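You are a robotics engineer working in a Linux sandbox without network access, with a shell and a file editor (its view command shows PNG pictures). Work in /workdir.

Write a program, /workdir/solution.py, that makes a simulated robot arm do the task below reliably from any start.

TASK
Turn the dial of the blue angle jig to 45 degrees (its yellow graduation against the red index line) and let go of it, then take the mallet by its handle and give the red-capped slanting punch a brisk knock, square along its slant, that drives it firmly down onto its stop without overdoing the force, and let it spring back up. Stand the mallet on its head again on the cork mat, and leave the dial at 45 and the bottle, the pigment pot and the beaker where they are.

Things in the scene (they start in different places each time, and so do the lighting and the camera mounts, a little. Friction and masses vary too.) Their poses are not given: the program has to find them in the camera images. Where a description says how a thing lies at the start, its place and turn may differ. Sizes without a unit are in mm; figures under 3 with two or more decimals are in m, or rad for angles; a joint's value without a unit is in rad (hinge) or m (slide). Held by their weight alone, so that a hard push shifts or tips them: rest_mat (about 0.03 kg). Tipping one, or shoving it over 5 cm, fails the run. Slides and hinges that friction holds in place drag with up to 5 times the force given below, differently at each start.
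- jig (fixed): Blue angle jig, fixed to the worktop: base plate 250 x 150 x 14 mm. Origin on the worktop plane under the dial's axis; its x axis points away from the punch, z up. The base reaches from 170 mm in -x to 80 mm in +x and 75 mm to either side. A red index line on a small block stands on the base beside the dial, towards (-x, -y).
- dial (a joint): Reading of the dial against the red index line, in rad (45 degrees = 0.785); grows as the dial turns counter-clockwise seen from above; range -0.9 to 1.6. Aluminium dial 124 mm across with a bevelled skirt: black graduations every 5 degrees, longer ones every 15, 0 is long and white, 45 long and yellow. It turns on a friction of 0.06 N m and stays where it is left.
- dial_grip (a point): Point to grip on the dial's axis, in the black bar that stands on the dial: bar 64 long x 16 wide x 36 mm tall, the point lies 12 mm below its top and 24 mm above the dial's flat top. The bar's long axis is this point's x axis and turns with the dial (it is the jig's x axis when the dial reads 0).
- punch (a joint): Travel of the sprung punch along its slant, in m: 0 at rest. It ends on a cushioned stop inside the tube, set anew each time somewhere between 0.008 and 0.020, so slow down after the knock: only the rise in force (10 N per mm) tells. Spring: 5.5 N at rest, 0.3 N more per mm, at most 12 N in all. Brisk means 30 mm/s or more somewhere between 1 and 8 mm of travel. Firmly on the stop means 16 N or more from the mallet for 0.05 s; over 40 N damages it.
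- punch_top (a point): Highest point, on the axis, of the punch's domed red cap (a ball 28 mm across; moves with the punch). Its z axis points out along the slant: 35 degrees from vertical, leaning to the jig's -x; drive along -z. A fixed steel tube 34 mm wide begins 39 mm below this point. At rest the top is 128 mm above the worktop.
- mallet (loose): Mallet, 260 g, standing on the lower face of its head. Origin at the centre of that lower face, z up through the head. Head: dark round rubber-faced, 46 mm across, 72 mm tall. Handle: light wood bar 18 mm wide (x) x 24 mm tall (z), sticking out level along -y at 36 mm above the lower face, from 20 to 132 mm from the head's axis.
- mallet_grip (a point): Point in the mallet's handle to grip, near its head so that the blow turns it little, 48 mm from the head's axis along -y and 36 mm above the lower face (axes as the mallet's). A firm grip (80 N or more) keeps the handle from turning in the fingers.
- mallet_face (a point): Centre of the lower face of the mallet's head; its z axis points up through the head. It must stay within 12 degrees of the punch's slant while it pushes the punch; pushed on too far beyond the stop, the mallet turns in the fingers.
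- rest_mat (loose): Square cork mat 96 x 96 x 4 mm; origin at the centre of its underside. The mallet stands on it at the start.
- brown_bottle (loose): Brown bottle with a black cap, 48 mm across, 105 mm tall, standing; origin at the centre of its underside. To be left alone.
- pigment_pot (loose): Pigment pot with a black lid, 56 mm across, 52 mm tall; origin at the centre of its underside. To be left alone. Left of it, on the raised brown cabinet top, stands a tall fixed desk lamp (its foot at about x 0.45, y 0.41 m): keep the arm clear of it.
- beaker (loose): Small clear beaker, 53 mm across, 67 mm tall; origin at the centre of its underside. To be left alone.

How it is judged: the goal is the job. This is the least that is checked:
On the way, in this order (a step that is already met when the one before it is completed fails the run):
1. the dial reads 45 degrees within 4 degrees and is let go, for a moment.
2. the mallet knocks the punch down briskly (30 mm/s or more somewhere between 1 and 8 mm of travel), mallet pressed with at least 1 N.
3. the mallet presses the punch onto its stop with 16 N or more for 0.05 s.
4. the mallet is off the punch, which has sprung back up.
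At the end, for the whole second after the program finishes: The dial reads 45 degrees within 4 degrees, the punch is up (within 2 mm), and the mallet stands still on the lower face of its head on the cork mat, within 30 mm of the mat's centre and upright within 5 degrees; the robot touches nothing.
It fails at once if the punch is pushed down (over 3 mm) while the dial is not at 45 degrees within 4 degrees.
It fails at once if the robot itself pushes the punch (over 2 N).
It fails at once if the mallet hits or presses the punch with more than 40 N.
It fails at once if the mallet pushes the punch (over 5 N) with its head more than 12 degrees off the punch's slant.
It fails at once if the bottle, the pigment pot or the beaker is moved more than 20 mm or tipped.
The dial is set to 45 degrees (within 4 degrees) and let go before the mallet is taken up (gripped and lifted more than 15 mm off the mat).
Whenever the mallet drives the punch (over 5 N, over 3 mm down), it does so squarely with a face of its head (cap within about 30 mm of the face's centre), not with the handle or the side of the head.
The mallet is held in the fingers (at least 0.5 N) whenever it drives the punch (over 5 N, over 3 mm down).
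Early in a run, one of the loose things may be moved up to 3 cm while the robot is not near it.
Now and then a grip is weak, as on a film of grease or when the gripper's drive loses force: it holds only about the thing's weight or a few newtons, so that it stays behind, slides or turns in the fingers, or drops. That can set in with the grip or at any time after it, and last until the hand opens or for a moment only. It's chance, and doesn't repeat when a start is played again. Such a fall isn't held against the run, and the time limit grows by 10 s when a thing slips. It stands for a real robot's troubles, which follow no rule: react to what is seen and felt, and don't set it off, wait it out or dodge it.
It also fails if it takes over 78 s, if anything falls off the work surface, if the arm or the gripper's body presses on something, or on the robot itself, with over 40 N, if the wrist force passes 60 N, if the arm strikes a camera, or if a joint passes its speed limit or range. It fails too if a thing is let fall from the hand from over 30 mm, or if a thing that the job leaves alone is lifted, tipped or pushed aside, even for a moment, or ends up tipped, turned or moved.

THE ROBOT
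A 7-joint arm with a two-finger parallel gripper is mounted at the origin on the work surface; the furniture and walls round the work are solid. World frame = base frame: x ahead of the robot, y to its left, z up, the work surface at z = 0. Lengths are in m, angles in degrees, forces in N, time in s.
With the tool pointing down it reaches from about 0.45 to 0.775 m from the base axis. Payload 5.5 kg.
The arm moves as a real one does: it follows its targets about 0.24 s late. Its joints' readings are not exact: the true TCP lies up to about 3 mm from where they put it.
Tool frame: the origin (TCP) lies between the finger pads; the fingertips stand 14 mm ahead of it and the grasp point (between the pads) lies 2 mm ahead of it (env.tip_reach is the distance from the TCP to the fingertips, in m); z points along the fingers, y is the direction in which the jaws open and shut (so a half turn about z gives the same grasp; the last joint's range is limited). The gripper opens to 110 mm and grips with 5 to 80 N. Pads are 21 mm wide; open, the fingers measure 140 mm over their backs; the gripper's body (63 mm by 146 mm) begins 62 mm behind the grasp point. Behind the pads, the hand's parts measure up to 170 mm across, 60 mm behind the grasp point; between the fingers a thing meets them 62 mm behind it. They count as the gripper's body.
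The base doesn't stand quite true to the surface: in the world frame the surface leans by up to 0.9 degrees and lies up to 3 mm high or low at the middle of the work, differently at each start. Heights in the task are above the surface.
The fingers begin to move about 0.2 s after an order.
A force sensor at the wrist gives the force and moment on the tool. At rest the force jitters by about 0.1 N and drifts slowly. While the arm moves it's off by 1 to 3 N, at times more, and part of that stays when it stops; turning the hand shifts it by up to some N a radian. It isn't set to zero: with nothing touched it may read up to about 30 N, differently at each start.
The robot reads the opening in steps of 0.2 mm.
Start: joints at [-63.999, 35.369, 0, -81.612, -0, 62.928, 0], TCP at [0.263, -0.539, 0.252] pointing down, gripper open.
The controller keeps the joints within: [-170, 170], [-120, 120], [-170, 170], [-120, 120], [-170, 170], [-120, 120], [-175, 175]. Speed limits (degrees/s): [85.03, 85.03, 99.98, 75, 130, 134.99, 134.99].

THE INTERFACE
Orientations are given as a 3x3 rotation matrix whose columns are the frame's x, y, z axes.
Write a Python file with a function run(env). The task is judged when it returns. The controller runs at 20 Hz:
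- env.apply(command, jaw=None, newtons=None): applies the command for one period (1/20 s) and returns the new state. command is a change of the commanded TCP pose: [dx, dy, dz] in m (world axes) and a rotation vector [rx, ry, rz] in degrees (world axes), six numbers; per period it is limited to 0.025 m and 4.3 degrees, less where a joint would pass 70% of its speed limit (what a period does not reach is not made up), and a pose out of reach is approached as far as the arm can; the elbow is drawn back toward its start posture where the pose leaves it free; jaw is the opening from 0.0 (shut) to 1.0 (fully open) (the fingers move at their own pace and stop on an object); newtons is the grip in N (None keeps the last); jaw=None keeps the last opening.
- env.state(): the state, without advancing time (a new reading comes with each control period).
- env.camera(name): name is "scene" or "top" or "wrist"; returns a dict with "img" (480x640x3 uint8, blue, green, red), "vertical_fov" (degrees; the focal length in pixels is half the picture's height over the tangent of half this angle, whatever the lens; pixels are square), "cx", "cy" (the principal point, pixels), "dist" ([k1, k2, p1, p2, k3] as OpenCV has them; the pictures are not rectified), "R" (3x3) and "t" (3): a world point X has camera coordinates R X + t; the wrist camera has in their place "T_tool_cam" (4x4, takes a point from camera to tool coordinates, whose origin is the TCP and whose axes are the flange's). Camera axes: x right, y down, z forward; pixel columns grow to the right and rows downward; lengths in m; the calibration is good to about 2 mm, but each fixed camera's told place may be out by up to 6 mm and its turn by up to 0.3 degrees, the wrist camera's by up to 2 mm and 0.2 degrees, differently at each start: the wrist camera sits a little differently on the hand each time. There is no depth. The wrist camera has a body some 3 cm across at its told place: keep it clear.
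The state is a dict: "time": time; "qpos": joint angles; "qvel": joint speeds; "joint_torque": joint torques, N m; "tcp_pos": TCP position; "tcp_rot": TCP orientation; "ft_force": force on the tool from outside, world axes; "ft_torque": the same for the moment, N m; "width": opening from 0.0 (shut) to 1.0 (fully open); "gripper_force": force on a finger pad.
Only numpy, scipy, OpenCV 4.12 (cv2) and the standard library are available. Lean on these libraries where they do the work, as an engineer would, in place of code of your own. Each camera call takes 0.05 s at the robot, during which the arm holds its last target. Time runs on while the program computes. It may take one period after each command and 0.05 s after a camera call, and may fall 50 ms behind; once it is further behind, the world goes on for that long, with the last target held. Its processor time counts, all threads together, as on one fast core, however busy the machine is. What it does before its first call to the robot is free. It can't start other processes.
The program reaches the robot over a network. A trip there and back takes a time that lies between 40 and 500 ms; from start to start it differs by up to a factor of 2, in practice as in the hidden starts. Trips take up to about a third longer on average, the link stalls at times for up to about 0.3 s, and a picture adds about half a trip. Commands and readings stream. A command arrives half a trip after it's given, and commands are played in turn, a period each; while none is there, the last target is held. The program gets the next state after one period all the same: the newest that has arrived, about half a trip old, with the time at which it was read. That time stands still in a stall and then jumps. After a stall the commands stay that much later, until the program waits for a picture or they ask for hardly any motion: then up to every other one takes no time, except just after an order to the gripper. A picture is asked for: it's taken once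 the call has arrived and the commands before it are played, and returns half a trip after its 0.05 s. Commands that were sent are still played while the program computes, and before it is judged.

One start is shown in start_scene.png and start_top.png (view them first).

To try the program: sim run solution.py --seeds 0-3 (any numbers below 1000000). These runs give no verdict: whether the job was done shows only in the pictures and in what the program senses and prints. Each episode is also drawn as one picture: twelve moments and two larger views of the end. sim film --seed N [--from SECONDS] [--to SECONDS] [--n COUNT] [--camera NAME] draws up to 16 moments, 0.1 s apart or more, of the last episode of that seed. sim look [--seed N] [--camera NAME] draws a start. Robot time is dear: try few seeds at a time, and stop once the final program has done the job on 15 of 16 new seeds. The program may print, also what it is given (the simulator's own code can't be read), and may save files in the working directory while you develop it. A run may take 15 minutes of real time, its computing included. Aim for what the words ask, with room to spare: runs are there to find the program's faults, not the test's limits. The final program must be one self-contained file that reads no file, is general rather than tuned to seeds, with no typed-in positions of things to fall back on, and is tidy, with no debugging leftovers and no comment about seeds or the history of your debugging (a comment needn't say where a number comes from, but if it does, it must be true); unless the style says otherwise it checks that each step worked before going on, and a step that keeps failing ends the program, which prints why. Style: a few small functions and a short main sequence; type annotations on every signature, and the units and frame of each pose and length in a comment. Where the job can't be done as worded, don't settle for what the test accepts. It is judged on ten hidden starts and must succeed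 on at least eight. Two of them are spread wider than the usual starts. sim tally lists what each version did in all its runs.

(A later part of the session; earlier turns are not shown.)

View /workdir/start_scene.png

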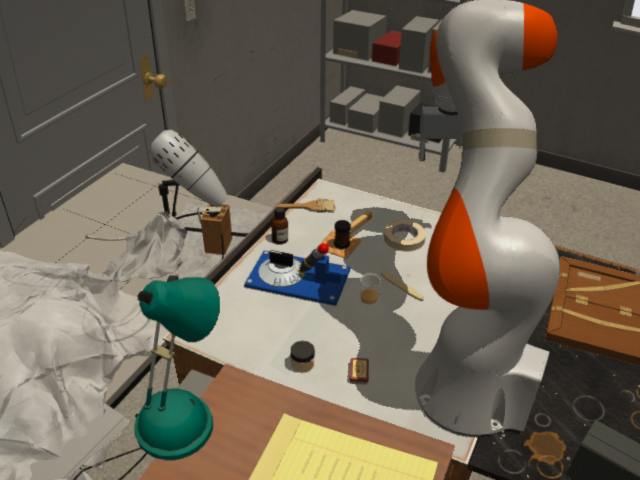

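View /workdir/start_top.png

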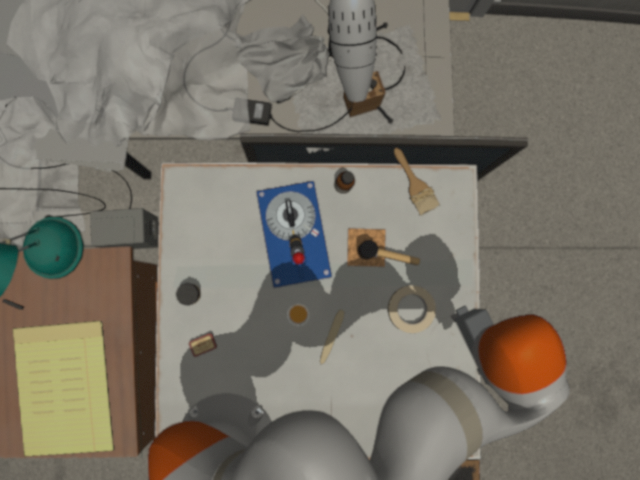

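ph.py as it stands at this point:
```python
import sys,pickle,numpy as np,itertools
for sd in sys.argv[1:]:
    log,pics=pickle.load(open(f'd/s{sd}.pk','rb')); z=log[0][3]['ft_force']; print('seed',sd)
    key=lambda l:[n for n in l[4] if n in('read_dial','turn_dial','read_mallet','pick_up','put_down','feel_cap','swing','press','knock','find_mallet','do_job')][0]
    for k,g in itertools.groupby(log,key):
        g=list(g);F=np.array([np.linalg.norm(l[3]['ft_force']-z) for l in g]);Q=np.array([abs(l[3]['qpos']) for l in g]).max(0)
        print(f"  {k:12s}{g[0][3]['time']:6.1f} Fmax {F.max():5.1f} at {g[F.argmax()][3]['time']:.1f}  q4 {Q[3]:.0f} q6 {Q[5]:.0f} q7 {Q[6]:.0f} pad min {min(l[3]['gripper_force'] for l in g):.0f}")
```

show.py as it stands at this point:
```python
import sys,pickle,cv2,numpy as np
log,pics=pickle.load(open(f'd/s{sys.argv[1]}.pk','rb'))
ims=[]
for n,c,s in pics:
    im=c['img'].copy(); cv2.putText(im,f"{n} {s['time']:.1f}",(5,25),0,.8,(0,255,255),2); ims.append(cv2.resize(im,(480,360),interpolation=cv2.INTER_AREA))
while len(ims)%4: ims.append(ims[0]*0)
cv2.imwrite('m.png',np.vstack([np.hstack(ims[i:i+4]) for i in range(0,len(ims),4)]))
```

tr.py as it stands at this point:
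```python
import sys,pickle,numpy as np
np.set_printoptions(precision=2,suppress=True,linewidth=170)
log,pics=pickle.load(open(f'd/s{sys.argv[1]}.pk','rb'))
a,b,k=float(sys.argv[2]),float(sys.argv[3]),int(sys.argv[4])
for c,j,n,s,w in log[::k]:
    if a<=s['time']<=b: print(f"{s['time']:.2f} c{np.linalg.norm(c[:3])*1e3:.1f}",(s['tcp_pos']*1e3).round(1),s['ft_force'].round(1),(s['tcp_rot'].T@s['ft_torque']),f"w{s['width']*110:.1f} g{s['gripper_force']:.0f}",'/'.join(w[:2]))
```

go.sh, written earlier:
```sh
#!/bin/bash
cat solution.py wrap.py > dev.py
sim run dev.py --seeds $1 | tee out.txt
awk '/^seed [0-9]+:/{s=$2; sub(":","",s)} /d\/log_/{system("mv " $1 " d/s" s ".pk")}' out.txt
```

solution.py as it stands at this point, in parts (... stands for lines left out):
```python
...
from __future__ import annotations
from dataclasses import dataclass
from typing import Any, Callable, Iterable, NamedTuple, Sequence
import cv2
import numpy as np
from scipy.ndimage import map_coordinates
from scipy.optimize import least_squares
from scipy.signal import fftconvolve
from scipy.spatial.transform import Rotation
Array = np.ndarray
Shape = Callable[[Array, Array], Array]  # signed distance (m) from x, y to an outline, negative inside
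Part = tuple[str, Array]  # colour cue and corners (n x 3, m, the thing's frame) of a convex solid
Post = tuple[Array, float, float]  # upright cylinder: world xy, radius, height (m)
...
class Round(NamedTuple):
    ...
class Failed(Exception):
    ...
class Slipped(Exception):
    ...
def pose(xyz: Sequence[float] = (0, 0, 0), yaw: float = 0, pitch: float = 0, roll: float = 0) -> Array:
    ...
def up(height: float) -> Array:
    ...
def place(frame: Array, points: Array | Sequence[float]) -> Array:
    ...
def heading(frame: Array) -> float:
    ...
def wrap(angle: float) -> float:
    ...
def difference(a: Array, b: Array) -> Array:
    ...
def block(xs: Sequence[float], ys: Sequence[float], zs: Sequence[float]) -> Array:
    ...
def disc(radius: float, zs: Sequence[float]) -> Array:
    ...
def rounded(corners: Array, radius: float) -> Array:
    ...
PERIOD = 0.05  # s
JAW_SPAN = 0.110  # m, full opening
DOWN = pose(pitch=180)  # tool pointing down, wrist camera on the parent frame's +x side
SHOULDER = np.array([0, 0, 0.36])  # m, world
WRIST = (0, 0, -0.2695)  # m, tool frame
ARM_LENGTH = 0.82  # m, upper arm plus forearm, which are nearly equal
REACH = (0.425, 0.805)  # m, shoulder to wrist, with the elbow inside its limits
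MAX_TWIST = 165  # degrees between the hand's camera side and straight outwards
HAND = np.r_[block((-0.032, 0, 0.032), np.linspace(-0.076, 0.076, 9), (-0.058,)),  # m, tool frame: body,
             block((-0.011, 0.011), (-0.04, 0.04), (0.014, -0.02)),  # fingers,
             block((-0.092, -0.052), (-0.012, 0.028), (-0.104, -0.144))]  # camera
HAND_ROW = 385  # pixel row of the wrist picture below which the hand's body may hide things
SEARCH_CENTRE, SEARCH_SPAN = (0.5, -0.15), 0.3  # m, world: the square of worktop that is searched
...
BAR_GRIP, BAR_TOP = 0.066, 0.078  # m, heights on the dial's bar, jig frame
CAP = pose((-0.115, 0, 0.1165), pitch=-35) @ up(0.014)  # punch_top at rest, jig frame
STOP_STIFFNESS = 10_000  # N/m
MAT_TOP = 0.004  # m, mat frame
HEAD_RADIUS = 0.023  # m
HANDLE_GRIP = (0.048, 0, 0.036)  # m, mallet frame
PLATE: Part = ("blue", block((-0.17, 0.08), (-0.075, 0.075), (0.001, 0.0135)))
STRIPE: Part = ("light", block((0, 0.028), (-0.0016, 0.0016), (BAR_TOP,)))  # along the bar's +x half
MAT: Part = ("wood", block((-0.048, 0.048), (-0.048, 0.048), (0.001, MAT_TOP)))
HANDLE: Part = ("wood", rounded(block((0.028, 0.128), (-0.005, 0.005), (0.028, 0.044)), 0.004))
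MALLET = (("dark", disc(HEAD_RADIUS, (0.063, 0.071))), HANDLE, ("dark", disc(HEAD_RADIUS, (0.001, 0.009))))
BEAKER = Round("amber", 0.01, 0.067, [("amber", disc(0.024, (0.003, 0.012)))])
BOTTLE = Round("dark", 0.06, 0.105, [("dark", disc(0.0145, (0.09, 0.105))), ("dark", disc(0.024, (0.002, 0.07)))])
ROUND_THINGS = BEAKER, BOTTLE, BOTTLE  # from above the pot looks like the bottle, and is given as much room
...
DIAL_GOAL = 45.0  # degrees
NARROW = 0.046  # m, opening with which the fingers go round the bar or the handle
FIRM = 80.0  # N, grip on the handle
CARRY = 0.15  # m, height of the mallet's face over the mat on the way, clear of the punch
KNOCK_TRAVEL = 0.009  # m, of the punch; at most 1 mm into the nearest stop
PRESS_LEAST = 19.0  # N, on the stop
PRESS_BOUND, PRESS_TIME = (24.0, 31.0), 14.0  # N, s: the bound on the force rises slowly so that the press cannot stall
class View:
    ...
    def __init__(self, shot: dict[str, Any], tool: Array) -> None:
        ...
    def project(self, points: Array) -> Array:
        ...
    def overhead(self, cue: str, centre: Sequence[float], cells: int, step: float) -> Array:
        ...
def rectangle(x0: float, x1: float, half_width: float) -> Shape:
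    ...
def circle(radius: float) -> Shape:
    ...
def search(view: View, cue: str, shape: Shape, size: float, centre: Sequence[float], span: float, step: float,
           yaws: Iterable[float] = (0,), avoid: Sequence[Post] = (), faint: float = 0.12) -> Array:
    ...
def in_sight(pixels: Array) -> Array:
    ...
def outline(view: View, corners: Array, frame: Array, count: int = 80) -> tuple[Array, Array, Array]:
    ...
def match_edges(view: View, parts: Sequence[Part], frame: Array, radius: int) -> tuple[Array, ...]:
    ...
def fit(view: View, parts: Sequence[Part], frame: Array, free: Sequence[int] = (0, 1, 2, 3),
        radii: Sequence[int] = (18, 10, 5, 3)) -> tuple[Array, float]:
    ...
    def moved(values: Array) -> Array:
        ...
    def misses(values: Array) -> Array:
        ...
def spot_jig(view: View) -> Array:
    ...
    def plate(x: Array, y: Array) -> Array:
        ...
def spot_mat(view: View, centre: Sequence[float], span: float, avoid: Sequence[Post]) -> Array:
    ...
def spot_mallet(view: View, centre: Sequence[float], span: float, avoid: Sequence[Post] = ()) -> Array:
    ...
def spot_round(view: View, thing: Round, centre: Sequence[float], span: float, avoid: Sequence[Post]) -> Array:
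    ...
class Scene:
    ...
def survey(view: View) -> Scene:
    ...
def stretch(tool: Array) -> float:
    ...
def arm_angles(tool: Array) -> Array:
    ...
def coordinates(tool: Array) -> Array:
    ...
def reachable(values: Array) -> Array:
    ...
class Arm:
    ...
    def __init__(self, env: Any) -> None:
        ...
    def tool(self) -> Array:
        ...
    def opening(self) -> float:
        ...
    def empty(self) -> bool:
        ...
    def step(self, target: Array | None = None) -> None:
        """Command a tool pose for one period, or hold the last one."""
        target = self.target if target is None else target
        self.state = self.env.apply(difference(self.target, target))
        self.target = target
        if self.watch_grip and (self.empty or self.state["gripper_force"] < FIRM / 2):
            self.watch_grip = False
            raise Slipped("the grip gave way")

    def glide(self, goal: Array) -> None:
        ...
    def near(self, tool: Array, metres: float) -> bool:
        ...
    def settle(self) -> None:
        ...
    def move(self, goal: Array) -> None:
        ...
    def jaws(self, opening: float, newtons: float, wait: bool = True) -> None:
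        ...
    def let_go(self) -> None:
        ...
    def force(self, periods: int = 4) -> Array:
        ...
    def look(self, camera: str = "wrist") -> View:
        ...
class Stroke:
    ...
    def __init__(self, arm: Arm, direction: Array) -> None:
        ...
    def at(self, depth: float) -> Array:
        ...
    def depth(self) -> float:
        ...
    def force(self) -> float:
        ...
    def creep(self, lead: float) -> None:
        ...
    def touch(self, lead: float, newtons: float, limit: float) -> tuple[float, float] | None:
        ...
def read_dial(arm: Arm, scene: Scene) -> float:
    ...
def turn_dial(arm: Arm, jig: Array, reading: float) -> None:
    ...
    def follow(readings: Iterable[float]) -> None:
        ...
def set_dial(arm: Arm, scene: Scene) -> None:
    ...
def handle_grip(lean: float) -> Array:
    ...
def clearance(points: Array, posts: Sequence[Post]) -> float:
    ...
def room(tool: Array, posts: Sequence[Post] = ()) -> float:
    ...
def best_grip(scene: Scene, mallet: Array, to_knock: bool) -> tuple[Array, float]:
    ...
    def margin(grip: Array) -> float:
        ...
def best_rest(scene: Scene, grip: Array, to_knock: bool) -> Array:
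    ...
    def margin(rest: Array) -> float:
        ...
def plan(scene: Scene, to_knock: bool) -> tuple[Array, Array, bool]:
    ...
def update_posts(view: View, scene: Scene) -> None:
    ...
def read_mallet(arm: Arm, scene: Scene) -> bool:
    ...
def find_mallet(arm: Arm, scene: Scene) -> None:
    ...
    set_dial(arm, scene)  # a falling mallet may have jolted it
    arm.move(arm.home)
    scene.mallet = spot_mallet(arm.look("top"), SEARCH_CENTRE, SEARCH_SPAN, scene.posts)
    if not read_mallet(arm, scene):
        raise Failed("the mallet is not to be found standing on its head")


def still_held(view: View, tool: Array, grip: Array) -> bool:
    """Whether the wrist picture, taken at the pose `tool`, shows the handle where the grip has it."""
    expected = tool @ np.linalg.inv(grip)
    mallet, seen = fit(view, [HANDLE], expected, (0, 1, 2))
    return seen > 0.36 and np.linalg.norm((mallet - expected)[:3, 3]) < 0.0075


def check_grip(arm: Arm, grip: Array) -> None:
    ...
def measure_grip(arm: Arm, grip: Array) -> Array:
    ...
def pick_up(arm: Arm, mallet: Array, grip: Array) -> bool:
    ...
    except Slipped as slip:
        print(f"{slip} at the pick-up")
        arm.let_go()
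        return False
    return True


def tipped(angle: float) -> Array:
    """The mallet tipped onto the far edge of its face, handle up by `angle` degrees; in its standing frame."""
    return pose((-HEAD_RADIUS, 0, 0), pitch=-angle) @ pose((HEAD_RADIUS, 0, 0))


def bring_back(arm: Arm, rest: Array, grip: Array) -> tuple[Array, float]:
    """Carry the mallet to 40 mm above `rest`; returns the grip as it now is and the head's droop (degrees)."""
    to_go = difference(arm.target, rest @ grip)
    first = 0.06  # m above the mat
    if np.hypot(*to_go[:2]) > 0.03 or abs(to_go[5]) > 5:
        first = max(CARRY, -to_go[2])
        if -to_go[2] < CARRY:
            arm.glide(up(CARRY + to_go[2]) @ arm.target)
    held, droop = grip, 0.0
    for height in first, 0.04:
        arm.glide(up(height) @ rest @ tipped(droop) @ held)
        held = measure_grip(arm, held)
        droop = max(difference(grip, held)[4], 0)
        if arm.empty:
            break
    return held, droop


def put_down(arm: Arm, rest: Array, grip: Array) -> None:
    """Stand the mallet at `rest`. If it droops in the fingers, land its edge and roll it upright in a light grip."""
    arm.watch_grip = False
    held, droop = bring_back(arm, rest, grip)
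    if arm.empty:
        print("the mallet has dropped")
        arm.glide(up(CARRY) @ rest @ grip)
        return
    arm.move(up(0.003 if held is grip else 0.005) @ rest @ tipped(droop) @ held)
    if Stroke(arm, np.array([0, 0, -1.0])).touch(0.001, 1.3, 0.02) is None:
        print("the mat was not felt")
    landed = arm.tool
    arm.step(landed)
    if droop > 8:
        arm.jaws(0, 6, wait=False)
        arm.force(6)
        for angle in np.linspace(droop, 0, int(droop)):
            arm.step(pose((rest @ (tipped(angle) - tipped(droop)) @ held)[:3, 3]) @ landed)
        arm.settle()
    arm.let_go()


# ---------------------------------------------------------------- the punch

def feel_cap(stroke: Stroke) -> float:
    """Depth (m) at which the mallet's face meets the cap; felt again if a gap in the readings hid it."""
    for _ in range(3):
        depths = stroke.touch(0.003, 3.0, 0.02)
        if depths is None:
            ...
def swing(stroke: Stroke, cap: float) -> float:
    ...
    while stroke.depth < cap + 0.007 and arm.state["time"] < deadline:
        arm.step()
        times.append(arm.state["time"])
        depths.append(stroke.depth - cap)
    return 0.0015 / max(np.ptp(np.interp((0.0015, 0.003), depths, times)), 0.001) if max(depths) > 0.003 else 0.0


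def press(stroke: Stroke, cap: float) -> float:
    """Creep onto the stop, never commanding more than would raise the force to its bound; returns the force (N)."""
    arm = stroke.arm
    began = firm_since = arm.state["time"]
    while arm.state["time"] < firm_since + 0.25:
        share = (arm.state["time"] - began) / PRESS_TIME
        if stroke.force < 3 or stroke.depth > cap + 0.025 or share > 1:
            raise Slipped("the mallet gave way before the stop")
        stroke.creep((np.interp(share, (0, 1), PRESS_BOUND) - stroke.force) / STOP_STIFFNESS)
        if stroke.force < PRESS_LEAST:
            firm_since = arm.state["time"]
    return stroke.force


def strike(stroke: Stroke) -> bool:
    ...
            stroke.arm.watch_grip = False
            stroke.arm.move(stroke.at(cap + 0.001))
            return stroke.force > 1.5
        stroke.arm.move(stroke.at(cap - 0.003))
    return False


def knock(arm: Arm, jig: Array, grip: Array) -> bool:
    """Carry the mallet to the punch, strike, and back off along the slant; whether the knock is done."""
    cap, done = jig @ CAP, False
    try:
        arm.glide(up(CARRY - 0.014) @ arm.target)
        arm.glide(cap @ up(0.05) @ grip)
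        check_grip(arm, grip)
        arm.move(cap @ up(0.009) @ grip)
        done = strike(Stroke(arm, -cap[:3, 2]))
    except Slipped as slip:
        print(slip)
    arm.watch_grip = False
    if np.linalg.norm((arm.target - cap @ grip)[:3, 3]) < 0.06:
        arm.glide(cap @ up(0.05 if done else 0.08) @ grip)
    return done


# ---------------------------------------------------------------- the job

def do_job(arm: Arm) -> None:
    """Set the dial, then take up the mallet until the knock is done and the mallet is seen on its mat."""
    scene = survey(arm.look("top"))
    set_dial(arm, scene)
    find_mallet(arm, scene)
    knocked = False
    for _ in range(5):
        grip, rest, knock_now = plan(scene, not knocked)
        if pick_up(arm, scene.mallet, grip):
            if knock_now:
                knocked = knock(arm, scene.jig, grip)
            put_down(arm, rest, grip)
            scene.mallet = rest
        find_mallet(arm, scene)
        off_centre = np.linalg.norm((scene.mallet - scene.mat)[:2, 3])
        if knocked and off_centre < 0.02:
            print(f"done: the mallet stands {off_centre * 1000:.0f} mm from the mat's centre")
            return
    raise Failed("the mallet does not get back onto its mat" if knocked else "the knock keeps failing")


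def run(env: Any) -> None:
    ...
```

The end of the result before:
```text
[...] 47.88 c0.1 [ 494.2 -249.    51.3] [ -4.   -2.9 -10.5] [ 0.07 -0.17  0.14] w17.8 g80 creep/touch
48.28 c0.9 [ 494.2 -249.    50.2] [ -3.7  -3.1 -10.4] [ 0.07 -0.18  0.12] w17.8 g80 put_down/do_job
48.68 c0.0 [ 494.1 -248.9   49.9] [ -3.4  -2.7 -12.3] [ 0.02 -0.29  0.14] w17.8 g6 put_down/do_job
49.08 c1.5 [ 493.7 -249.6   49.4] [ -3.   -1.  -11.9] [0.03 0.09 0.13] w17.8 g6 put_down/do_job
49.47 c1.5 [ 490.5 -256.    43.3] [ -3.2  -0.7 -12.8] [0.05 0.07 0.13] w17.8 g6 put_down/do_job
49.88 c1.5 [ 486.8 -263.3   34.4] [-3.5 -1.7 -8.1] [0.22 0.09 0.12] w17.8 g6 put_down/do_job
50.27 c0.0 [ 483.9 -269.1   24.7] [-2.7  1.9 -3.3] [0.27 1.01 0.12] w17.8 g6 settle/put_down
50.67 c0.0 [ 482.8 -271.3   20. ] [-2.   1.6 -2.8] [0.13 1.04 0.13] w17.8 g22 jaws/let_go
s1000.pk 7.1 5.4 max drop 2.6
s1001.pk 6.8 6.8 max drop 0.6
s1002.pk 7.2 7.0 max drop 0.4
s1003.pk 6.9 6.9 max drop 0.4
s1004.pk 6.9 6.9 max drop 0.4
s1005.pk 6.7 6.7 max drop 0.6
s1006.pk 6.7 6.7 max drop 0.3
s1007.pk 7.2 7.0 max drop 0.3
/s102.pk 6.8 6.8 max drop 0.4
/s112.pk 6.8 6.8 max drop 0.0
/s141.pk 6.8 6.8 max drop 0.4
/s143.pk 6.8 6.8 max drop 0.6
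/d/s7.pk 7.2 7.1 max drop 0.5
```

```bash
cd /workdir; python3 - <<'E'
s=open('solution.py').read()
def rep(a,b):
    global s
    assert s.count(a)==1,a
    s=s.replace(a,b)
a=s.index("def put_down("); b=s.index("# ---------------------------------------------------------------- the punch")
s=s[:a]+'''def roll_upright(arm: Arm, rest: Array, held: Array, droop: float) -> None:
    """Land a drooping head on its edge and roll it onto its face at `rest`, in a grip light enough to turn in."""
    landed = up(0.002) @ rest @ tipped(droop) @ held
    arm.jaws(0, 12, wait=False)
    arm.glide(landed)
    for angle in np.linspace(droop, 0, int(droop / 1.5)):
        arm.step(pose((rest @ (tipped(angle) - tipped(droop)) @ held)[:3, 3]) @ landed)
    arm.settle()


def put_down(arm: Arm, rest: Array, grip: Array) -> None:
    """Stand the mallet at `rest` and let go of it."""
    arm.watch_grip = False
    held, droop = bring_back(arm, rest, grip)
    if arm.empty:
        print("the mallet has dropped")
        arm.glide(up(CARRY) @ rest @ grip)
        return
    if droop > 8:
        print(f"the head droops by {droop:.0f} degrees")
        roll_upright(arm, rest, held, droop)
    else:
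        doubt = 0.003 if held is grip else 0.007  # m, in the height of the face
        arm.move(up(doubt) @ rest @ held)
        if Stroke(arm, np.array([0, 0, -1.0])).touch(0.001, 1.3, 2.5 * doubt) is None:
            print("the mat was not felt")
        arm.step(arm.tool)
    arm.let_go()


'''+s[b:]
a=s.index("def press("); b=s.index("def knock(")
s=s[:a]+'''def press(stroke: Stroke, cap: float) -> bool:
    """Creep onto the stop, never commanding more than the force's bound allows; False if the mallet yields."""
    arm, peak = stroke.arm, 0.0
    began = firm_since = arm.state["time"]
    while arm.state["time"] < firm_since + 0.25:
        share, peak = (arm.state["time"] - began) / PRESS_TIME, max(peak, stroke.force)
        if stroke.force < np.clip(peak - 1.5, 3, 14) or stroke.depth > cap + 0.025 or share > 1:
            return False
        stroke.creep((np.interp(share, (0, 1), PRESS_BOUND) - stroke.force) / STOP_STIFFNESS)
        if stroke.force < PRESS_LEAST:
            firm_since = arm.state["time"]
    return True


def strike(stroke: Stroke, grip: Array) -> bool:
    """Knock the punch briskly and press it onto its stop; whether that worked and the punch came back up."""
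    arm = stroke.arm
    for _ in range(3):
        cap = feel_cap(stroke)
        speed = swing(stroke, cap)
        if speed > 0.033 and press(stroke, cap):
            print(f"knocked at {speed * 1000:.0f} mm/s, {stroke.force:.0f} N on the stop at "
                  f"{(stroke.depth - cap) * 1000:.0f} mm")
            arm.watch_grip = False
            arm.move(stroke.at(cap + 0.001))
            return stroke.force > 1.5  # the spring has followed the mallet
        print("the knock was slow or did not reach the stop")
        arm.move(stroke.at(cap - 0.008))
        check_grip(arm, grip)
    return False


'''+s[b:]
rep("strike(Stroke(arm, -cap[:3, 2]))","strike(Stroke(arm, -cap[:3, 2]), grip)")
open('solution.py','w').write(s)
E
F='grep -v -e drawn -e printed -e d/log'; ./go.sh 1000 "('press',10,5,9999,True)" | $F; python3 ph.py 1000 | tail -13; ./go.sh 1001 "('bring_back',25,5,8,True)"| $F; python3 ph.py 1001 | tail -4
```

```text
seed 1000: stopped at 88.00 s: out of time (88.0 s, 2.5 s of it while the program computed)
  peaks (forces smoothed over 0.04 s; joint_speed as a share of its limit): {'wrist_N': 28.29, 'joint_speed': 0.59}
    dial at 45.1 degrees
    the mallet has moved in the fingers
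    FAULT at 48.1167
    the knock was slow or did not reach the stop
    the knock was slow or did not reach the stop
    the mallet has moved in the fingers
    the head droops by 35 degrees
    knocked at 44 mm/s, 24 N on the stop at 14 mm
1 run
  feel_cap      49.6 Fmax   3.0 at 50.3  q4 112 q6 29 q7 17 pad min 80
  swing         50.3 Fmax   4.4 at 51.8  q4 112 q6 29 q7 17 pad min 80
  press         51.8 Fmax   7.3 at 55.8  q4 111 q6 28 q7 16 pad min 80
  knock         56.0 Fmax   7.4 at 56.1  q4 113 q6 30 q7 12 pad min 80
  put_down      57.8 Fmax   9.6 at 62.3  q4 115 q6 66 q7 64 pad min 0
  read_mallet   65.2 Fmax   4.7 at 65.7  q4 94 q6 51 q7 89 pad min 0
  pick_up       68.2 Fmax   4.7 at 69.1  q4 94 q6 52 q7 90 pad min 0
  knock         72.7 Fmax   6.6 at 73.1  q4 114 q6 57 q7 70 pad min 80
  feel_cap      77.3 Fmax   3.4 at 78.7  q4 112 q6 30 q7 24 pad min 80
  swing         78.8 Fmax   4.9 at 80.2  q4 112 q6 29 q7 22 pad min 80
  press         80.3 Fmax  22.5 at 82.1  q4 111 q6 28 q7 20 pad min 80
  knock         82.1 Fmax  23.3 at 82.3  q4 111 q6 28 q7 17 pad min 80
  put_down      83.3 Fmax   5.0 at 86.8  q4 114 q6 63 q7 64 pad min 80
seed 1001: ran (42.76 s, 1.78 s of it while the program computed)
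  peaks (forces smoothed over 0.04 s; joint_speed as a share of its limit): {'wrist_N': 22.78, 'joint_speed': 0.47}
    dial at 44.7 degrees
    knocked at 47 mm/s, 24 N on the stop at 15 mm
    FAULT at 32.3083
    the head droops by 20 degrees
    done: the mallet stands 4 mm from the mat's centre
1 run
  press         27.9 Fmax  22.3 at 29.7  q4 110 q6 24 q7 29 pad min 80
  knock         29.7 Fmax  22.9 at 29.8  q4 111 q6 24 q7 30 pad min 80
  put_down      31.1 Fmax   4.6 at 37.3  q4 114 q6 94 q7 35 pad min 0
  read_mallet   39.1 Fmax   3.1 at 39.2  q4 63 q6 84 q7 41 pad min 0
```

```bash
cd /workdir; python3 show.py 1000; python3 ph.py 1000 | head -16; python3 tr.py 1000 21.5 27 5; grep -n "def strike" -A18 solution.py
```

View /workdir/m.png

```text
seed 1000
  read_dial      0.8 Fmax   4.4 at 2.0  q4 100 q6 63 q7 11 pad min 0
  turn_dial      4.1 Fmax  20.1 at 6.5  q4 88 q6 56 q7 35 pad min 0
  read_dial     11.4 Fmax   2.9 at 11.4  q4 88 q6 55 q7 36 pad min 0
  read_mallet   13.6 Fmax   3.6 at 15.3  q4 94 q6 55 q7 80 pad min 0
  pick_up       17.1 Fmax   4.0 at 20.8  q4 94 q6 53 q7 82 pad min 0
  knock         21.6 Fmax   5.4 at 22.1  q4 114 q6 57 q7 69 pad min 45
  put_down      25.2 Fmax  29.2 at 31.2  q4 115 q6 64 q7 67 pad min 0
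  read_mallet   32.6 Fmax   3.3 at 33.4  q4 94 q6 51 q7 90 pad min 0
  pick_up       35.9 Fmax   3.6 at 39.4  q4 94 q6 51 q7 90 pad min 0
  knock         40.2 Fmax   4.8 at 43.0  q4 114 q6 57 q7 70 pad min 80
  feel_cap      44.6 Fmax   3.2 at 46.1  q4 112 q6 30 q7 24 pad min 80
  swing         46.2 Fmax   4.9 at 47.6  q4 112 q6 29 q7 22 pad min 80
  press         47.7 Fmax   6.2 at 48.3  q4 111 q6 28 q7 20 pad min 80
  knock         48.4 Fmax   6.1 at 48.6  q4 112 q6 29 q7 18 pad min 80
  feel_cap      49.6 Fmax   3.0 at 50.3  q4 112 q6 29 q7 17 pad min 80
21.70 c5.0 [ 484.7 -265.3   52.1] [ -3.3  -1.8 -14.4] [ 0.06 -0.38  0.14] w17.7 g80 glide/knock
21.96 c15.1 [ 484.6 -265.2   53.8] [ -3.7  -2.4 -16.1] [ 0.07 -0.42  0.13] w17.7 g80 glide/knock
22.21 c8.1 [ 485.  -265.4   86.1] [ -3.4  -1.1 -15.5] [ 0.06 -0.43  0.13] w17.7 g80 glide/knock
22.45 c1.6 [ 485.6 -265.9  146. ] [ -4.4  -1.2 -12.4] [ 0.   -0.21  0.14] w17.7 g45 glide/knock
22.71 c4.7 [ 485.1 -264.9  181.5] [ -3.2  -1.3 -13.7] [ 0.05 -0.38  0.14] w17.7 g80 glide/knock
22.96 c7.1 [ 485.2 -256.   188.4] [ -3.3  -2.2 -15.1] [ 0.05 -0.39  0.15] w17.7 g80 glide/knock
23.20 c8.7 [ 486.4 -234.8  191.7] [ -4.8  -0.8 -13.7] [ 0.05 -0.29  0.14] w17.7 g80 glide/knock
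23.45 c9.1 [ 488.2 -201.1  196.1] [ -2.6  -1.  -13.9] [ 0.06 -0.13  0.13] w17.7 g80 glide/knock
23.71 c8.5 [ 490.5 -158.3  201.6] [ -4.   -4.4 -15.3] [0.06 0.07 0.11] w17.7 g80 glide/knock
23.96 c6.7 [ 493.  -114.4  207.4] [ -5.4  -1.8 -13.7] [0.07 0.27 0.07] w17.7 g80 glide/knock
24.18 c4.1 [495.1 -77.2 212.3] [ -3.6   0.2 -13.3] [0.06 0.42 0.05] w17.7 g80 glide/knock
24.45 c1.0 [496.9 -41.2 217. ] [ -3.   -2.7 -12.8] [0.05 0.56 0.01] w17.7 g80 glide/knock
25.02 c6.7 [498.  -12.2 220.9] [ -3.4   0.1 -14.3] [ 0.08  0.64 -0.02] w17.7 g80 glide/knock
25.27 c1.0 [494.7 -11.1 225.8] [ -3.4  -0.3 -14.8] [ 0.1   0.62 -0.01] w17.7 g80 glide/bring_back
25.53 c4.2 [484.2  -9.6 241.2] [ -3.9   0.  -14.7] [ 0.08  0.67 -0.03] w17.7 g80 glide/bring_back
25.68 c6.9 [482.  -11.7 244.2] [ -3.3  -0.1 -14.3] [ 0.06  0.66 -0.03] w17.7 g80 glide/bring_back
26.03 c8.7 [481.4 -30.4 245.4] [ -3.9  -0.6 -14.6] [ 0.1   0.58 -0.01] w17.7 g80 glide/bring_back
26.28 c9.4 [481.6 -49.9 245.4] [ -3.6  -0.6 -14.6] [0.04 0.54 0.01] w17.7 g80 glide/bring_back
26.52 c8.9 [482.1 -84.9 245.4] [ -4.9   1.8 -14.8] [0.06 0.39 0.04] w17.7 g80 glide/bring_back
26.77 c7.3 [ 482.4 -128.8  245.3] [ -1.   -1.2 -13.6] [0.06 0.2  0.08] w17.7 g80 glide/bring_back
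770:def strike(stroke: Stroke, grip: Array) -> bool:
771-    """Knock the punch briskly and press it onto its stop; whether that worked and the punch came back up."""
772-    arm = stroke.arm
773-    for _ in range(3):
774-        cap = feel_cap(stroke)
775-        speed = swing(stroke, cap)
776-        if speed > 0.033 and press(stroke, cap):
777-            print(f"knocked at {speed * 1000:.0f} mm/s, {stroke.force:.0f} N on the stop at "
778-                  f"{(stroke.depth - cap) * 1000:.0f} mm")
779-            arm.watch_grip = False
780-            arm.move(stroke.at(cap + 0.001))
781-            return stroke.force > 1.5  # the spring has followed the mallet
782-        print("the knock was slow or did not reach the stop")
783-        arm.move(stroke.at(cap - 0.008))
784-        check_grip(arm, grip)
785-    return False
786-
787-
788-def knock(arm: Arm, jig: Array, grip: Array) -> bool:
```

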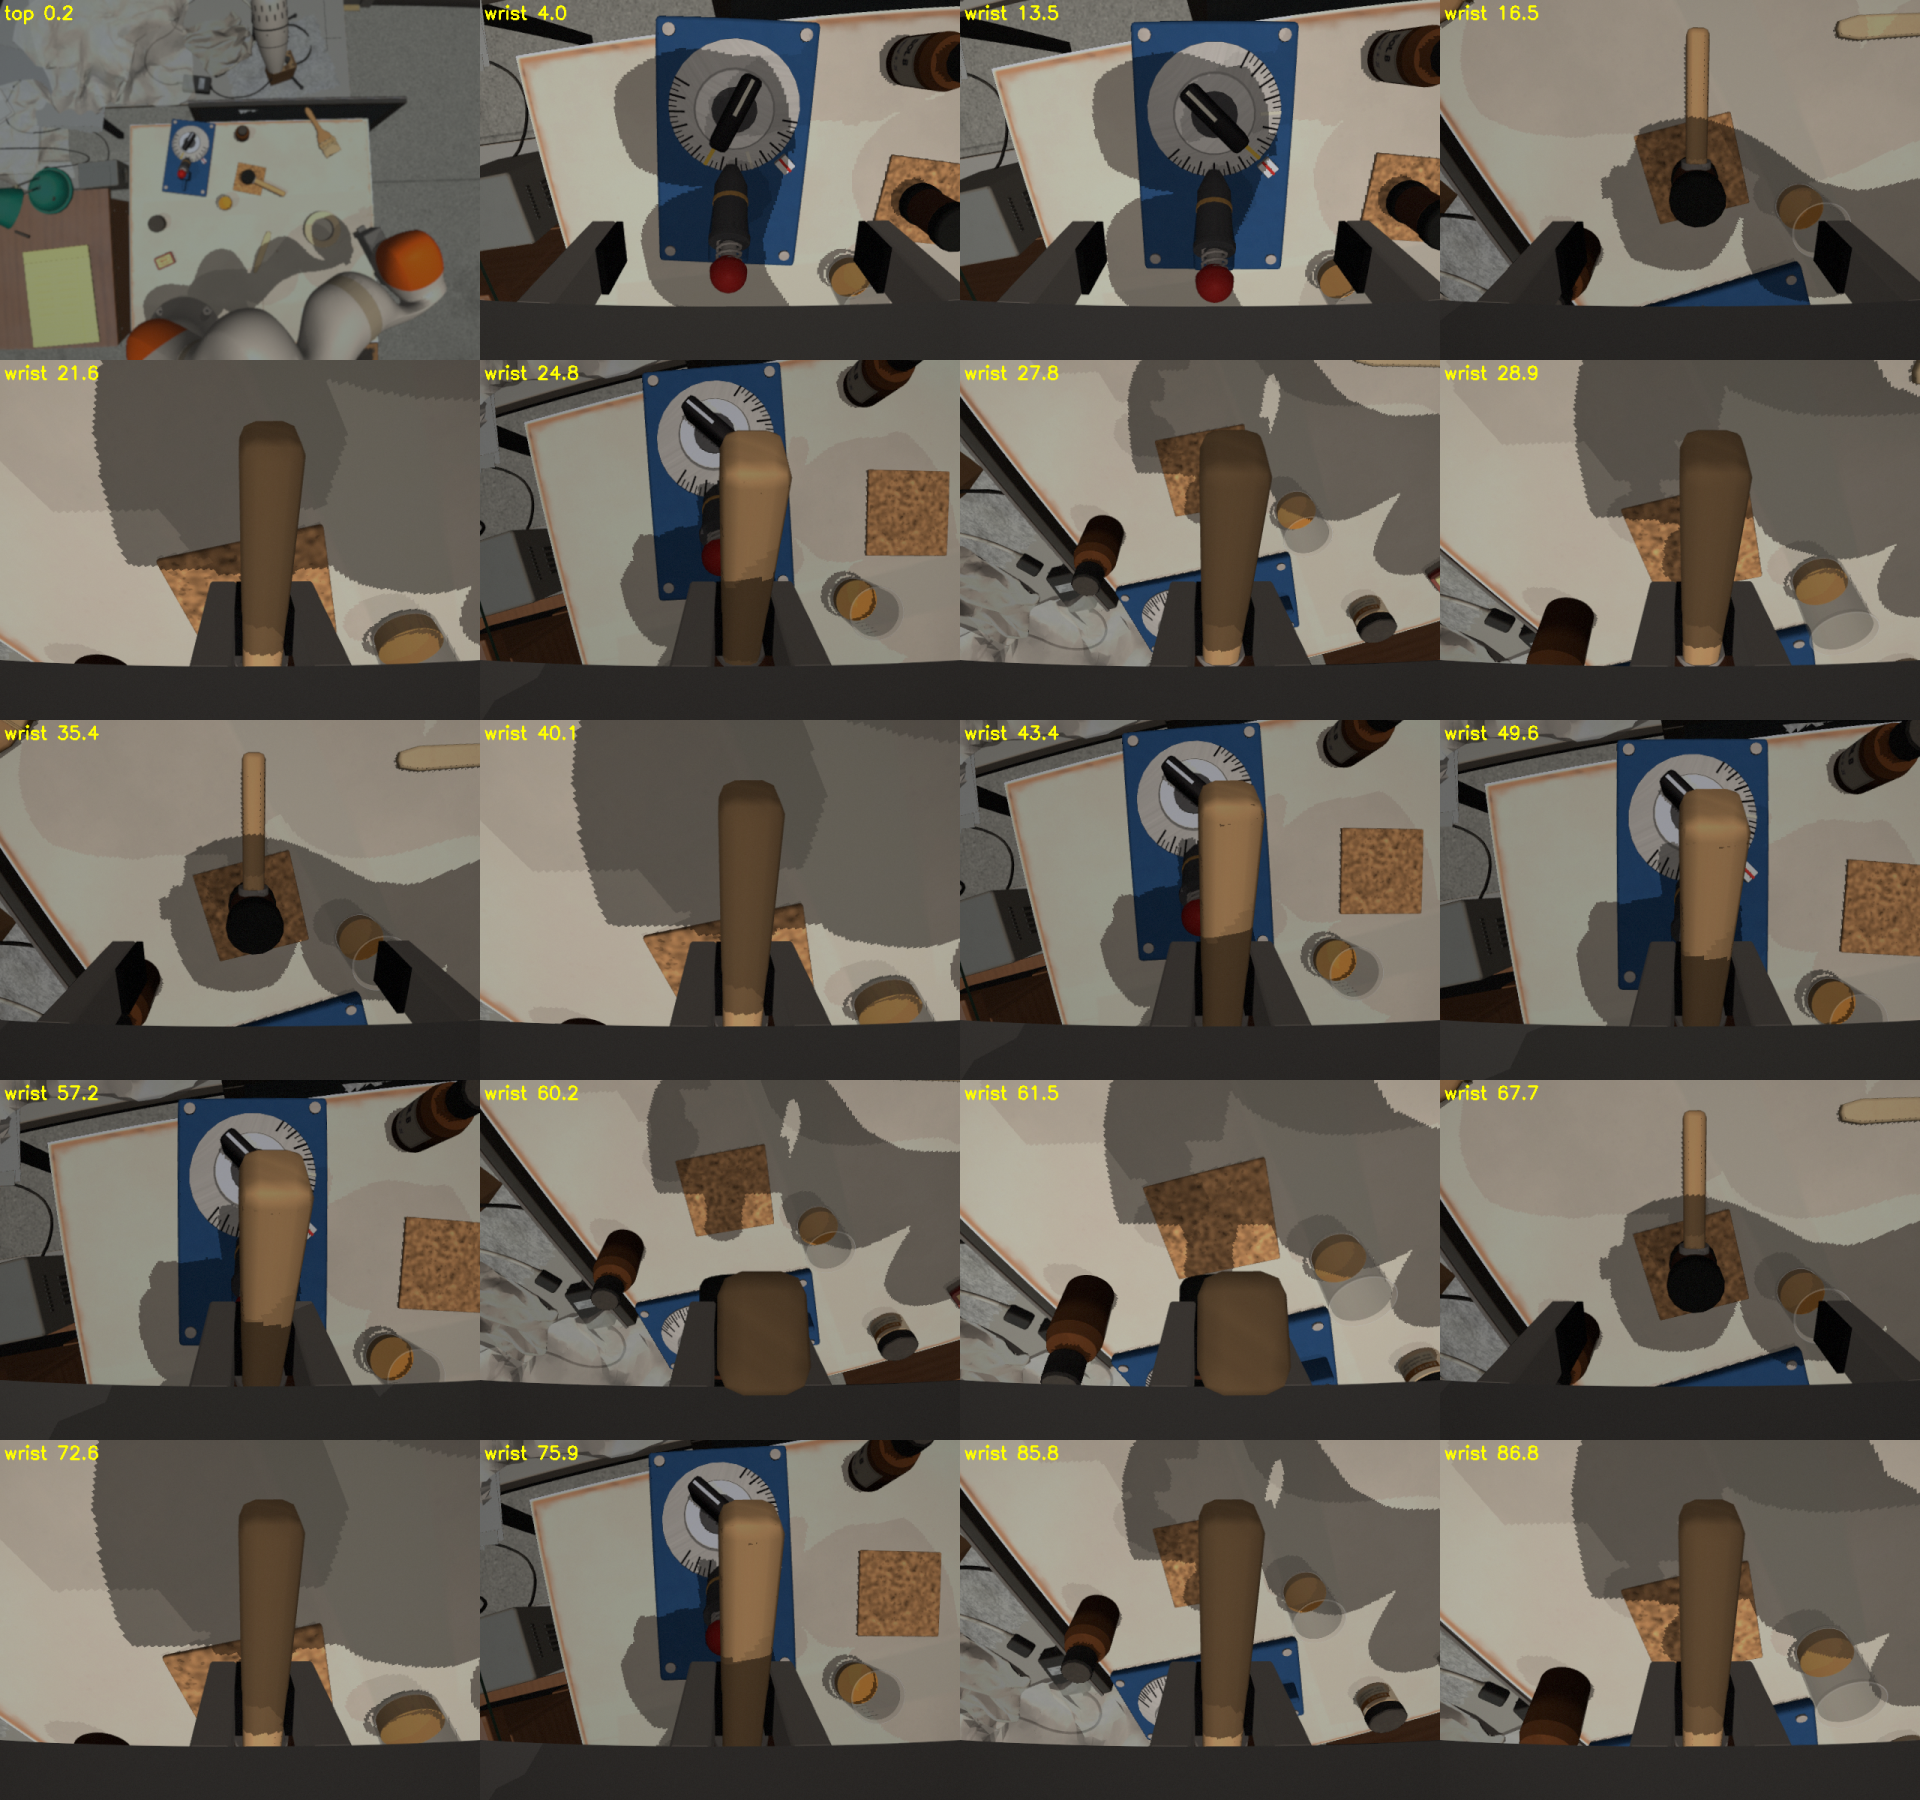

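```bash
cd /workdir; python3 - <<'E'
s=open('solution.py').read()
def rep(a,b):
    global s
    assert s.count(a)==1,a
    s=s.replace(a,b)
rep("< FIRM / 2)","< 0.75 * FIRM)")
a=s.index("def still_held("); b=s.index("def tipped(")
s=s[:a]+'''def handle_offset(view: View, tool: Array, grip: Array) -> Array:
    """How far from where the grip has it a wrist picture shows the handle (m, mallet frame); inf if it doesn't."""
    mallet, seen = fit(view, [HANDLE], tool @ np.linalg.inv(grip), (0, 1, 2))
    return (grip @ np.linalg.inv(tool) @ mallet)[:3, 3] if seen > 0.36 else np.full(3, np.inf)


class Hold(NamedTuple):
    """The mallet as it was taken."""
    grip: Array
    offset: Array  # m, mallet frame: the handle's offset in the first picture, mostly the camera's error

    def unchanged(self, view: View, tool: Array) -> bool:
        """Whether a wrist picture, taken at the pose `tool`, shows the handle as the first one did."""
        return np.linalg.norm(handle_offset(view, tool, self.grip) - self.offset) < 0.004


def measure_grip(view: View, tool: Array, grip: Array) -> Array:
    """The grip after the handle has turned about the pads or slid along them, from a picture taken at `tool`."""
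    pads = tool @ np.linalg.inv(grip) @ pose(HANDLE_GRIP)
    guesses = [pads @ pose(pitch=turn) @ pose(-np.add(HANDLE_GRIP, (x, 0, z)))
               for turn in range(-56, 33, 8) for x in np.arange(0, 0.05, 0.008) for z in (0, 0.01)]
    guesses.sort(key=lambda guess: -match_edges(view, [HANDLE], guess, 10)[3].mean())
    mallet, _ = max((fit(view, [HANDLE], guess, (0, 1, 2, 4)) for guess in guesses[:3]), key=lambda found: found[1])
    return np.linalg.inv(mallet) @ tool


def pick_up(arm: Arm, mallet: Array, grip: Array) -> Hold | None:
    """Take the handle and lift it a little; lets go again and returns None if the grip does not hold."""
    tool = mallet @ grip
    arm.jaws(NARROW, FIRM, wait=False)
    arm.move(up(0.06) @ tool)
    arm.move(tool)
    arm.jaws(0, FIRM)
    arm.watch_grip = True
    try:
        arm.force(3)
        arm.move(up(0.014) @ tool)
        offset = handle_offset(arm.look(), arm.tool, grip)
        if np.linalg.norm(offset) > 0.0075:
            raise Slipped("the mallet did not come along")
    except Slipped as slip:
        print(f"{slip} at the pick-up")
        arm.let_go()
        return None
    return Hold(grip, offset)


'''+s[b:]
a=s.index("def bring_back("); b=s.index("# ---------------------------------------------------------------- the punch")
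s=s[:a]+'''def bring_back(arm: Arm, rest: Array, hold: Hold) -> tuple[Array, float]:
    """Carry the mallet to 40 mm above `rest`; returns the grip as it now is and the head's droop (degrees)."""
    to_go = difference(arm.target, rest @ hold.grip)
    first = 0.06  # m above the mat
    if np.hypot(*to_go[:2]) > 0.03 or abs(to_go[5]) > 5:
        first = max(CARRY, -to_go[2])
        if -to_go[2] < CARRY:
            arm.glide(up(CARRY + to_go[2]) @ arm.target)
    held, droop = hold.grip, 0.0
    for height in first, 0.04:
        arm.glide(up(height) @ rest @ tipped(droop) @ held)
        view = arm.look()
        if arm.empty:
            break
        held = hold.grip if hold.unchanged(view, arm.tool) else measure_grip(view, arm.tool, hold.grip)
        droop = max(difference(hold.grip, held)[4], 0)
    return held, droop


def roll_upright(arm: Arm, rest: Array, held: Array, droop: float) -> None:
    """Land a slipped mallet on its head's edge and roll it onto its face, in a grip light enough to turn in."""
    landed = up(0.002) @ rest @ tipped(droop) @ held
    arm.jaws(0, 12, wait=False)
    arm.glide(landed)
    for angle in np.linspace(droop, 0, int(droop / 1.5) + 2):
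        arm.step(pose((rest @ (tipped(angle) - tipped(droop)) @ held)[:3, 3]) @ landed)
    arm.settle()


def put_down(arm: Arm, rest: Array, hold: Hold) -> None:
    """Stand the mallet at `rest` and let go of it."""
    arm.watch_grip = False
    held, droop = bring_back(arm, rest, hold)
    if arm.empty:
        print("the mallet has dropped")
        arm.glide(up(CARRY) @ rest @ hold.grip)
        return
    if held is hold.grip:
        arm.move(up(0.003) @ rest @ held)
        if Stroke(arm, np.array([0, 0, -1.0])).touch(0.001, 1.3, 0.008) is None:
            print("the mat was not felt")
        arm.step(arm.tool)
    else:
        print(f"the head droops by {droop:.0f} degrees")
        roll_upright(arm, rest, held, droop)
    arm.let_go()


'''+s[b:]
a=s.index("def press("); b=s.index("# ---------------------------------------------------------------- the job\n")
s=s[:a]+'''def press(stroke: Stroke, cap: float) -> None:
    """Creep onto the stop, never commanding more than the force's bound allows; `cap` is the cap's depth (m)."""
    arm, peak = stroke.arm, 0.0
    began = firm_since = arm.state["time"]
    while arm.state["time"] < firm_since + 0.25:
        share, peak = (arm.state["time"] - began) / PRESS_TIME, max(peak, stroke.force)
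        yielding = stroke.force < np.clip(peak - 1.6, 3, 14)  # the spring's force only ever rises
        if yielding or stroke.depth > cap + 0.025 or share > 1:
            raise Slipped("the mallet gave way before the stop")
        stroke.creep((np.interp(share, (0, 1), PRESS_BOUND) - stroke.force) / STOP_STIFFNESS)
        if stroke.force < PRESS_LEAST:
            firm_since = arm.state["time"]


def strike(stroke: Stroke) -> bool:
    """Knock the punch briskly and press it onto its stop; whether that worked and the punch came back up."""
    arm = stroke.arm
    for _ in range(3):
        cap = feel_cap(stroke)
        speed = swing(stroke, cap)
        if speed > 0.033:
            press(stroke, cap)
            print(f"knocked at {speed * 1000:.0f} mm/s, {stroke.force:.0f} N on the stop at "
                  f"{(stroke.depth - cap) * 1000:.0f} mm")
            arm.watch_grip = False
            arm.move(stroke.at(cap + 0.001))
            return stroke.force > 1.5  # the spring has followed the mallet
        print("the knock was too slow")
        arm.move(stroke.at(cap - 0.003))
    return False


def knock(arm: Arm, jig: Array, hold: Hold) -> bool:
    """Carry the mallet to the punch, strike, and back off along the slant; whether the knock is done."""
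    cap, grip, done = jig @ CAP, hold.grip, False
    try:
        arm.glide(up(CARRY - 0.014) @ arm.target)
        arm.glide(cap @ up(0.05) @ grip)
        if not hold.unchanged(arm.look(), arm.tool):
            raise Slipped("the mallet has moved in the fingers")
        arm.move(cap @ up(0.009) @ grip)
        done = strike(Stroke(arm, -cap[:3, 2]))
    except Slipped as slip:
        print(slip)
    arm.watch_grip = False
    if np.linalg.norm((arm.target - cap @ grip)[:3, 3]) < 0.06:
        arm.glide(cap @ up(0.05 if done else 0.08) @ grip)
    return done


'''+s[b:]
rep("        if pick_up(arm, scene.mallet, grip):","        if hold := pick_up(arm, scene.mallet, grip):")
rep("knock(arm, scene.jig, grip)","knock(arm, scene.jig, hold)")
rep("put_down(arm, rest, grip)","put_down(arm, rest, hold)")
open('solution.py','w').write(s)
E
F='grep -v -e drawn -e printed -e d/log'; ./go.sh 1000 "('press',10,5,9999,True)" | $F; python3 ph.py 1000 | tail -14; ./go.sh 1002 "('knock',20,5,4,True)"| $F; python3 ph.py 1002 | tail -12
```

```text
seed 1000: ran (67.6 s, 2.39 s of it while the program computed)
  peaks (forces smoothed over 0.04 s; joint_speed as a share of its limit): {'wrist_N': 23.02, 'joint_speed': 0.59}
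    dial at 45.0 degrees
    FAULT at 29.4917
    the mallet gave way before the stop
    the head droops by 36 degrees
    knocked at 47 mm/s, 24 N on the stop at 14 mm
    done: the mallet stands 0 mm from the mat's centre
1 run
  feel_cap      26.0 Fmax   3.2 at 27.5  q4 112 q6 29 q7 23 pad min 80
  swing         27.5 Fmax   4.4 at 28.9  q4 112 q6 29 q7 21 pad min 80
  press         29.0 Fmax   6.3 at 29.6  q4 111 q6 28 q7 19 pad min 80
  knock         29.7 Fmax   6.0 at 29.9  q4 112 q6 29 q7 18 pad min 80
  put_down      30.3 Fmax   8.4 at 35.1  q4 115 q6 65 q7 65 pad min 0
  read_mallet   38.2 Fmax   3.5 at 38.6  q4 94 q6 51 q7 89 pad min 0
  pick_up       41.0 Fmax   4.0 at 41.9  q4 94 q6 51 q7 90 pad min 0
  knock         45.3 Fmax   6.2 at 47.7  q4 114 q6 57 q7 70 pad min 80
  feel_cap      49.9 Fmax   3.3 at 51.4  q4 112 q6 30 q7 25 pad min 80
  swing         51.4 Fmax   5.3 at 52.9  q4 112 q6 29 q7 23 pad min 80
  press         52.9 Fmax  22.6 at 54.6  q4 111 q6 28 q7 21 pad min 80
  knock         54.7 Fmax  23.5 at 54.9  q4 111 q6 28 q7 18 pad min 80
  put_down      55.9 Fmax  10.1 at 62.0  q4 114 q6 63 q7 64 pad min 0
  read_mallet   63.2 Fmax   2.8 at 63.7  q4 93 q6 51 q7 90 pad min 0
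seed 1002: ran (61.68 s, 2.16 s of it while the program computed)
  peaks (forces smoothed over 0.04 s; joint_speed as a share of its limit): {'wrist_N': 27.03, 'joint_speed': 0.61}
    dial at 44.9 degrees
    FAULT at 20.7833
    the mallet has moved in the fingers
    knocked at 46 mm/s, 24 N on the stop at 17 mm
    done: the mallet stands 1 mm from the mat's centre
1 run
  pick_up       15.8 Fmax   5.5 at 16.7  q4 59 q6 74 q7 71 pad min 0
  knock         19.8 Fmax   5.2 at 20.2  q4 114 q6 80 q7 65 pad min 80
  put_down      23.5 Fmax  27.6 at 29.7  q4 115 q6 85 q7 65 pad min 0
  read_mallet   31.0 Fmax   4.3 at 31.5  q4 62 q6 74 q7 78 pad min 0
  pick_up       33.3 Fmax   3.7 at 35.9  q4 62 q6 72 q7 78 pad min 0
  knock         38.0 Fmax   5.2 at 38.5  q4 114 q6 79 q7 66 pad min 80
  feel_cap      43.2 Fmax   2.5 at 43.6  q4 112 q6 34 q7 4 pad min 80
  swing         44.9 Fmax   5.0 at 46.2  q4 112 q6 33 q7 2 pad min 80
  press         46.3 Fmax  22.8 at 49.1  q4 111 q6 32 q7 2 pad min 80
  knock         49.1 Fmax  23.4 at 49.2  q4 111 q6 32 q7 4 pad min 80
  put_down      50.4 Fmax   7.5 at 57.3  q4 114 q6 84 q7 62 pad min 0
  read_mallet   58.5 Fmax   2.8 at 58.9  q4 62 q6 73 q7 78 pad min 0
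```

```bash
cd /workdir; python3 tr.py 1002 27.6 30.4 3; python3 - <<'E'
from solution import *
import pickle,glob
np.set_printoptions(precision=1,suppress=True,linewidth=170)
T=lambda s:np.r_[np.c_[s['tcp_rot'],s['tcp_pos']],[[0,0,0,1]]]
for f in sorted(glob.glob('d/s*.pk')):
    log,pics=pickle.load(open(f,'rb')); ts=[l[3]['time'] for l in log]; line=f[3:-3]; base=None
    for n,c,s in pics[1:]:
        w=log[np.searchsorted(ts,s['time'])-1][4]
        if n!='wrist' or 'read_mallet' in w or 'read_dial' in w: continue
        v=View(c,T(s))
        if 'pick_up' in w:
            g=handle_grip(np.degrees(np.arccos(-T(s)[2,2]))); base=handle_offset(v,T(s),g); line+=f' |{np.linalg.norm(base)*1e3:.1f}|'
        elif base is not None: line+=f' {np.linalg.norm(handle_offset(v,T(s),g)-base)*1e3:.1f}'
    print(line)
E
```

```text
27.61 c7.1 [ 589.  -379.9   94.4] [-1.2 -2.2  3.6] [ 0.05 -0.84  0.01] w17.7 g80 glide/move
27.75 c7.1 [ 589.  -379.9   89.2] [-0.1 -1.4  4.8] [ 0.05 -0.77  0.  ] w17.7 g80 glide/move
27.90 c0.0 [ 588.9 -381.1   77.7] [-1.3 -2.2  5.1] [ 0.04 -0.79  0.02] w17.7 g80 settle/move
28.05 c0.0 [ 588.4 -382.7   60.5] [ 0.  -1.   3.4] [ 0.05 -0.86  0.  ] w17.7 g80 settle/move
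28.21 c0.0 [ 588.1 -383.7   49.8] [-0.8 -1.2  4. ] [ 0.05 -0.84  0.01] w17.7 g80 settle/move
28.35 c0.0 [ 588.2 -384.3   47.4] [-8.3 -6.4 30. ] [ 1.35  1.44 -0.2 ] w17.7 g80 settle/move
28.50 c0.0 [ 588.3 -384.6   46.7] [-6.8 -7.1 30.3] [ 1.03  1.46 -0.14] w17.7 g80 settle/move
28.65 c0.0 [ 588.3 -384.7   46.4] [-7.5 -7.3 30.8] [ 1.09  1.34 -0.14] w17.7 g80 settle/move
28.81 c0.0 [ 588.3 -384.7   46.3] [-6.5 -7.3 30.9] [ 0.95  1.46 -0.12] w17.7 g80 settle/move
28.95 c0.0 [ 588.3 -384.7   46.3] [-6.6 -7.2 31.1] [ 0.98  1.47 -0.13] w17.7 g80 force/__init__
29.10 c0.0 [ 588.3 -384.6   46.3] [-6.7 -7.2 31.1] [ 0.97  1.46 -0.12] w17.7 g80 force/__init__
29.25 c0.5 [ 588.3 -384.7   46.3] [-6.7 -7.3 31.3] [ 0.97  1.46 -0.13] w17.7 g80 creep/touch
29.40 c0.0 [ 588.3 -384.7   46.3] [-7.  -7.7 32.3] [ 1.    1.5  -0.12] w17.7 g80 creep/touch
29.56 c0.2 [ 588.3 -384.7   45.7] [-6.4 -8.2 32.7] [ 0.81  1.56 -0.09] w17.7 g80 creep/touch
29.70 c0.0 [ 588.4 -384.8   45.5] [-6.4 -8.3 32.9] [ 0.78  1.57 -0.09] w17.7 g22 jaws/let_go
29.86 c0.0 [ 588.2 -384.5   44.6] [-0.9 -4.  12. ] [-0.12 -0.17  0.03] w17.8 g22 jaws/let_go
30.00 c0.0 [ 588.1 -384.3   44.5] [-1.  -1.6  6.5] [ 0.05 -0.57 -0.  ] w32.0 g0 jaws/let_go
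30.16 c0.0 [ 588.1 -384.3   44.6] [-0.9 -1.8  6.6] [ 0.05 -0.57 -0.  ] w45.6 g0 jaws/let_go
30.30 c0.0 [ 588.1 -384.3   44.6] [-1.  -1.8  6.7] [ 0.05 -0.57 -0.  ] w45.9 g0 jaws/let_go
1000 |2.7| 0.4 inf inf |2.2| 0.3 0.8 0.3
1001 |2.9| 0.1 inf inf
1002 |2.0| 5.1 5.7 3.6 |2.9| 0.7 0.2 0.2
1003 |2.5| 0.8 0.8 0.8
1004 |2.7| 0.5 0.8 0.9
1005 |1.8| 0.2 0.5 0.0
1006 |2.3| 0.3 0.3 |4.3| 0.2 0.4 0.3
1007 |3.6| 0.6 0.8 5.0
102 |1.9| 0.3 0.3 |3.0| 0.0 0.5 0.6
112 |2.9| inf inf |2.6| 0.1 0.2 0.4
141 |2.7| 0.8 0.5 0.5
143 |2.3| 0.1 0.3 0.1
2 |2.5| |2.5| 0.5 0.4 0.1
3 |2.2| inf
4 |2.1| |2.2| 0.3 0.1 0.4
5 |1.6| |inf| nan
6 |1.2| |1.2| 0.4 0.6 0.1
7 |2.7| inf inf inf |2.4| 0.2 1.3 1.9
8 |3.5| |3.7| 0.3 0.2 0.1
<stdin>:13: RuntimeWarning: invalid value encountered in subtract
```

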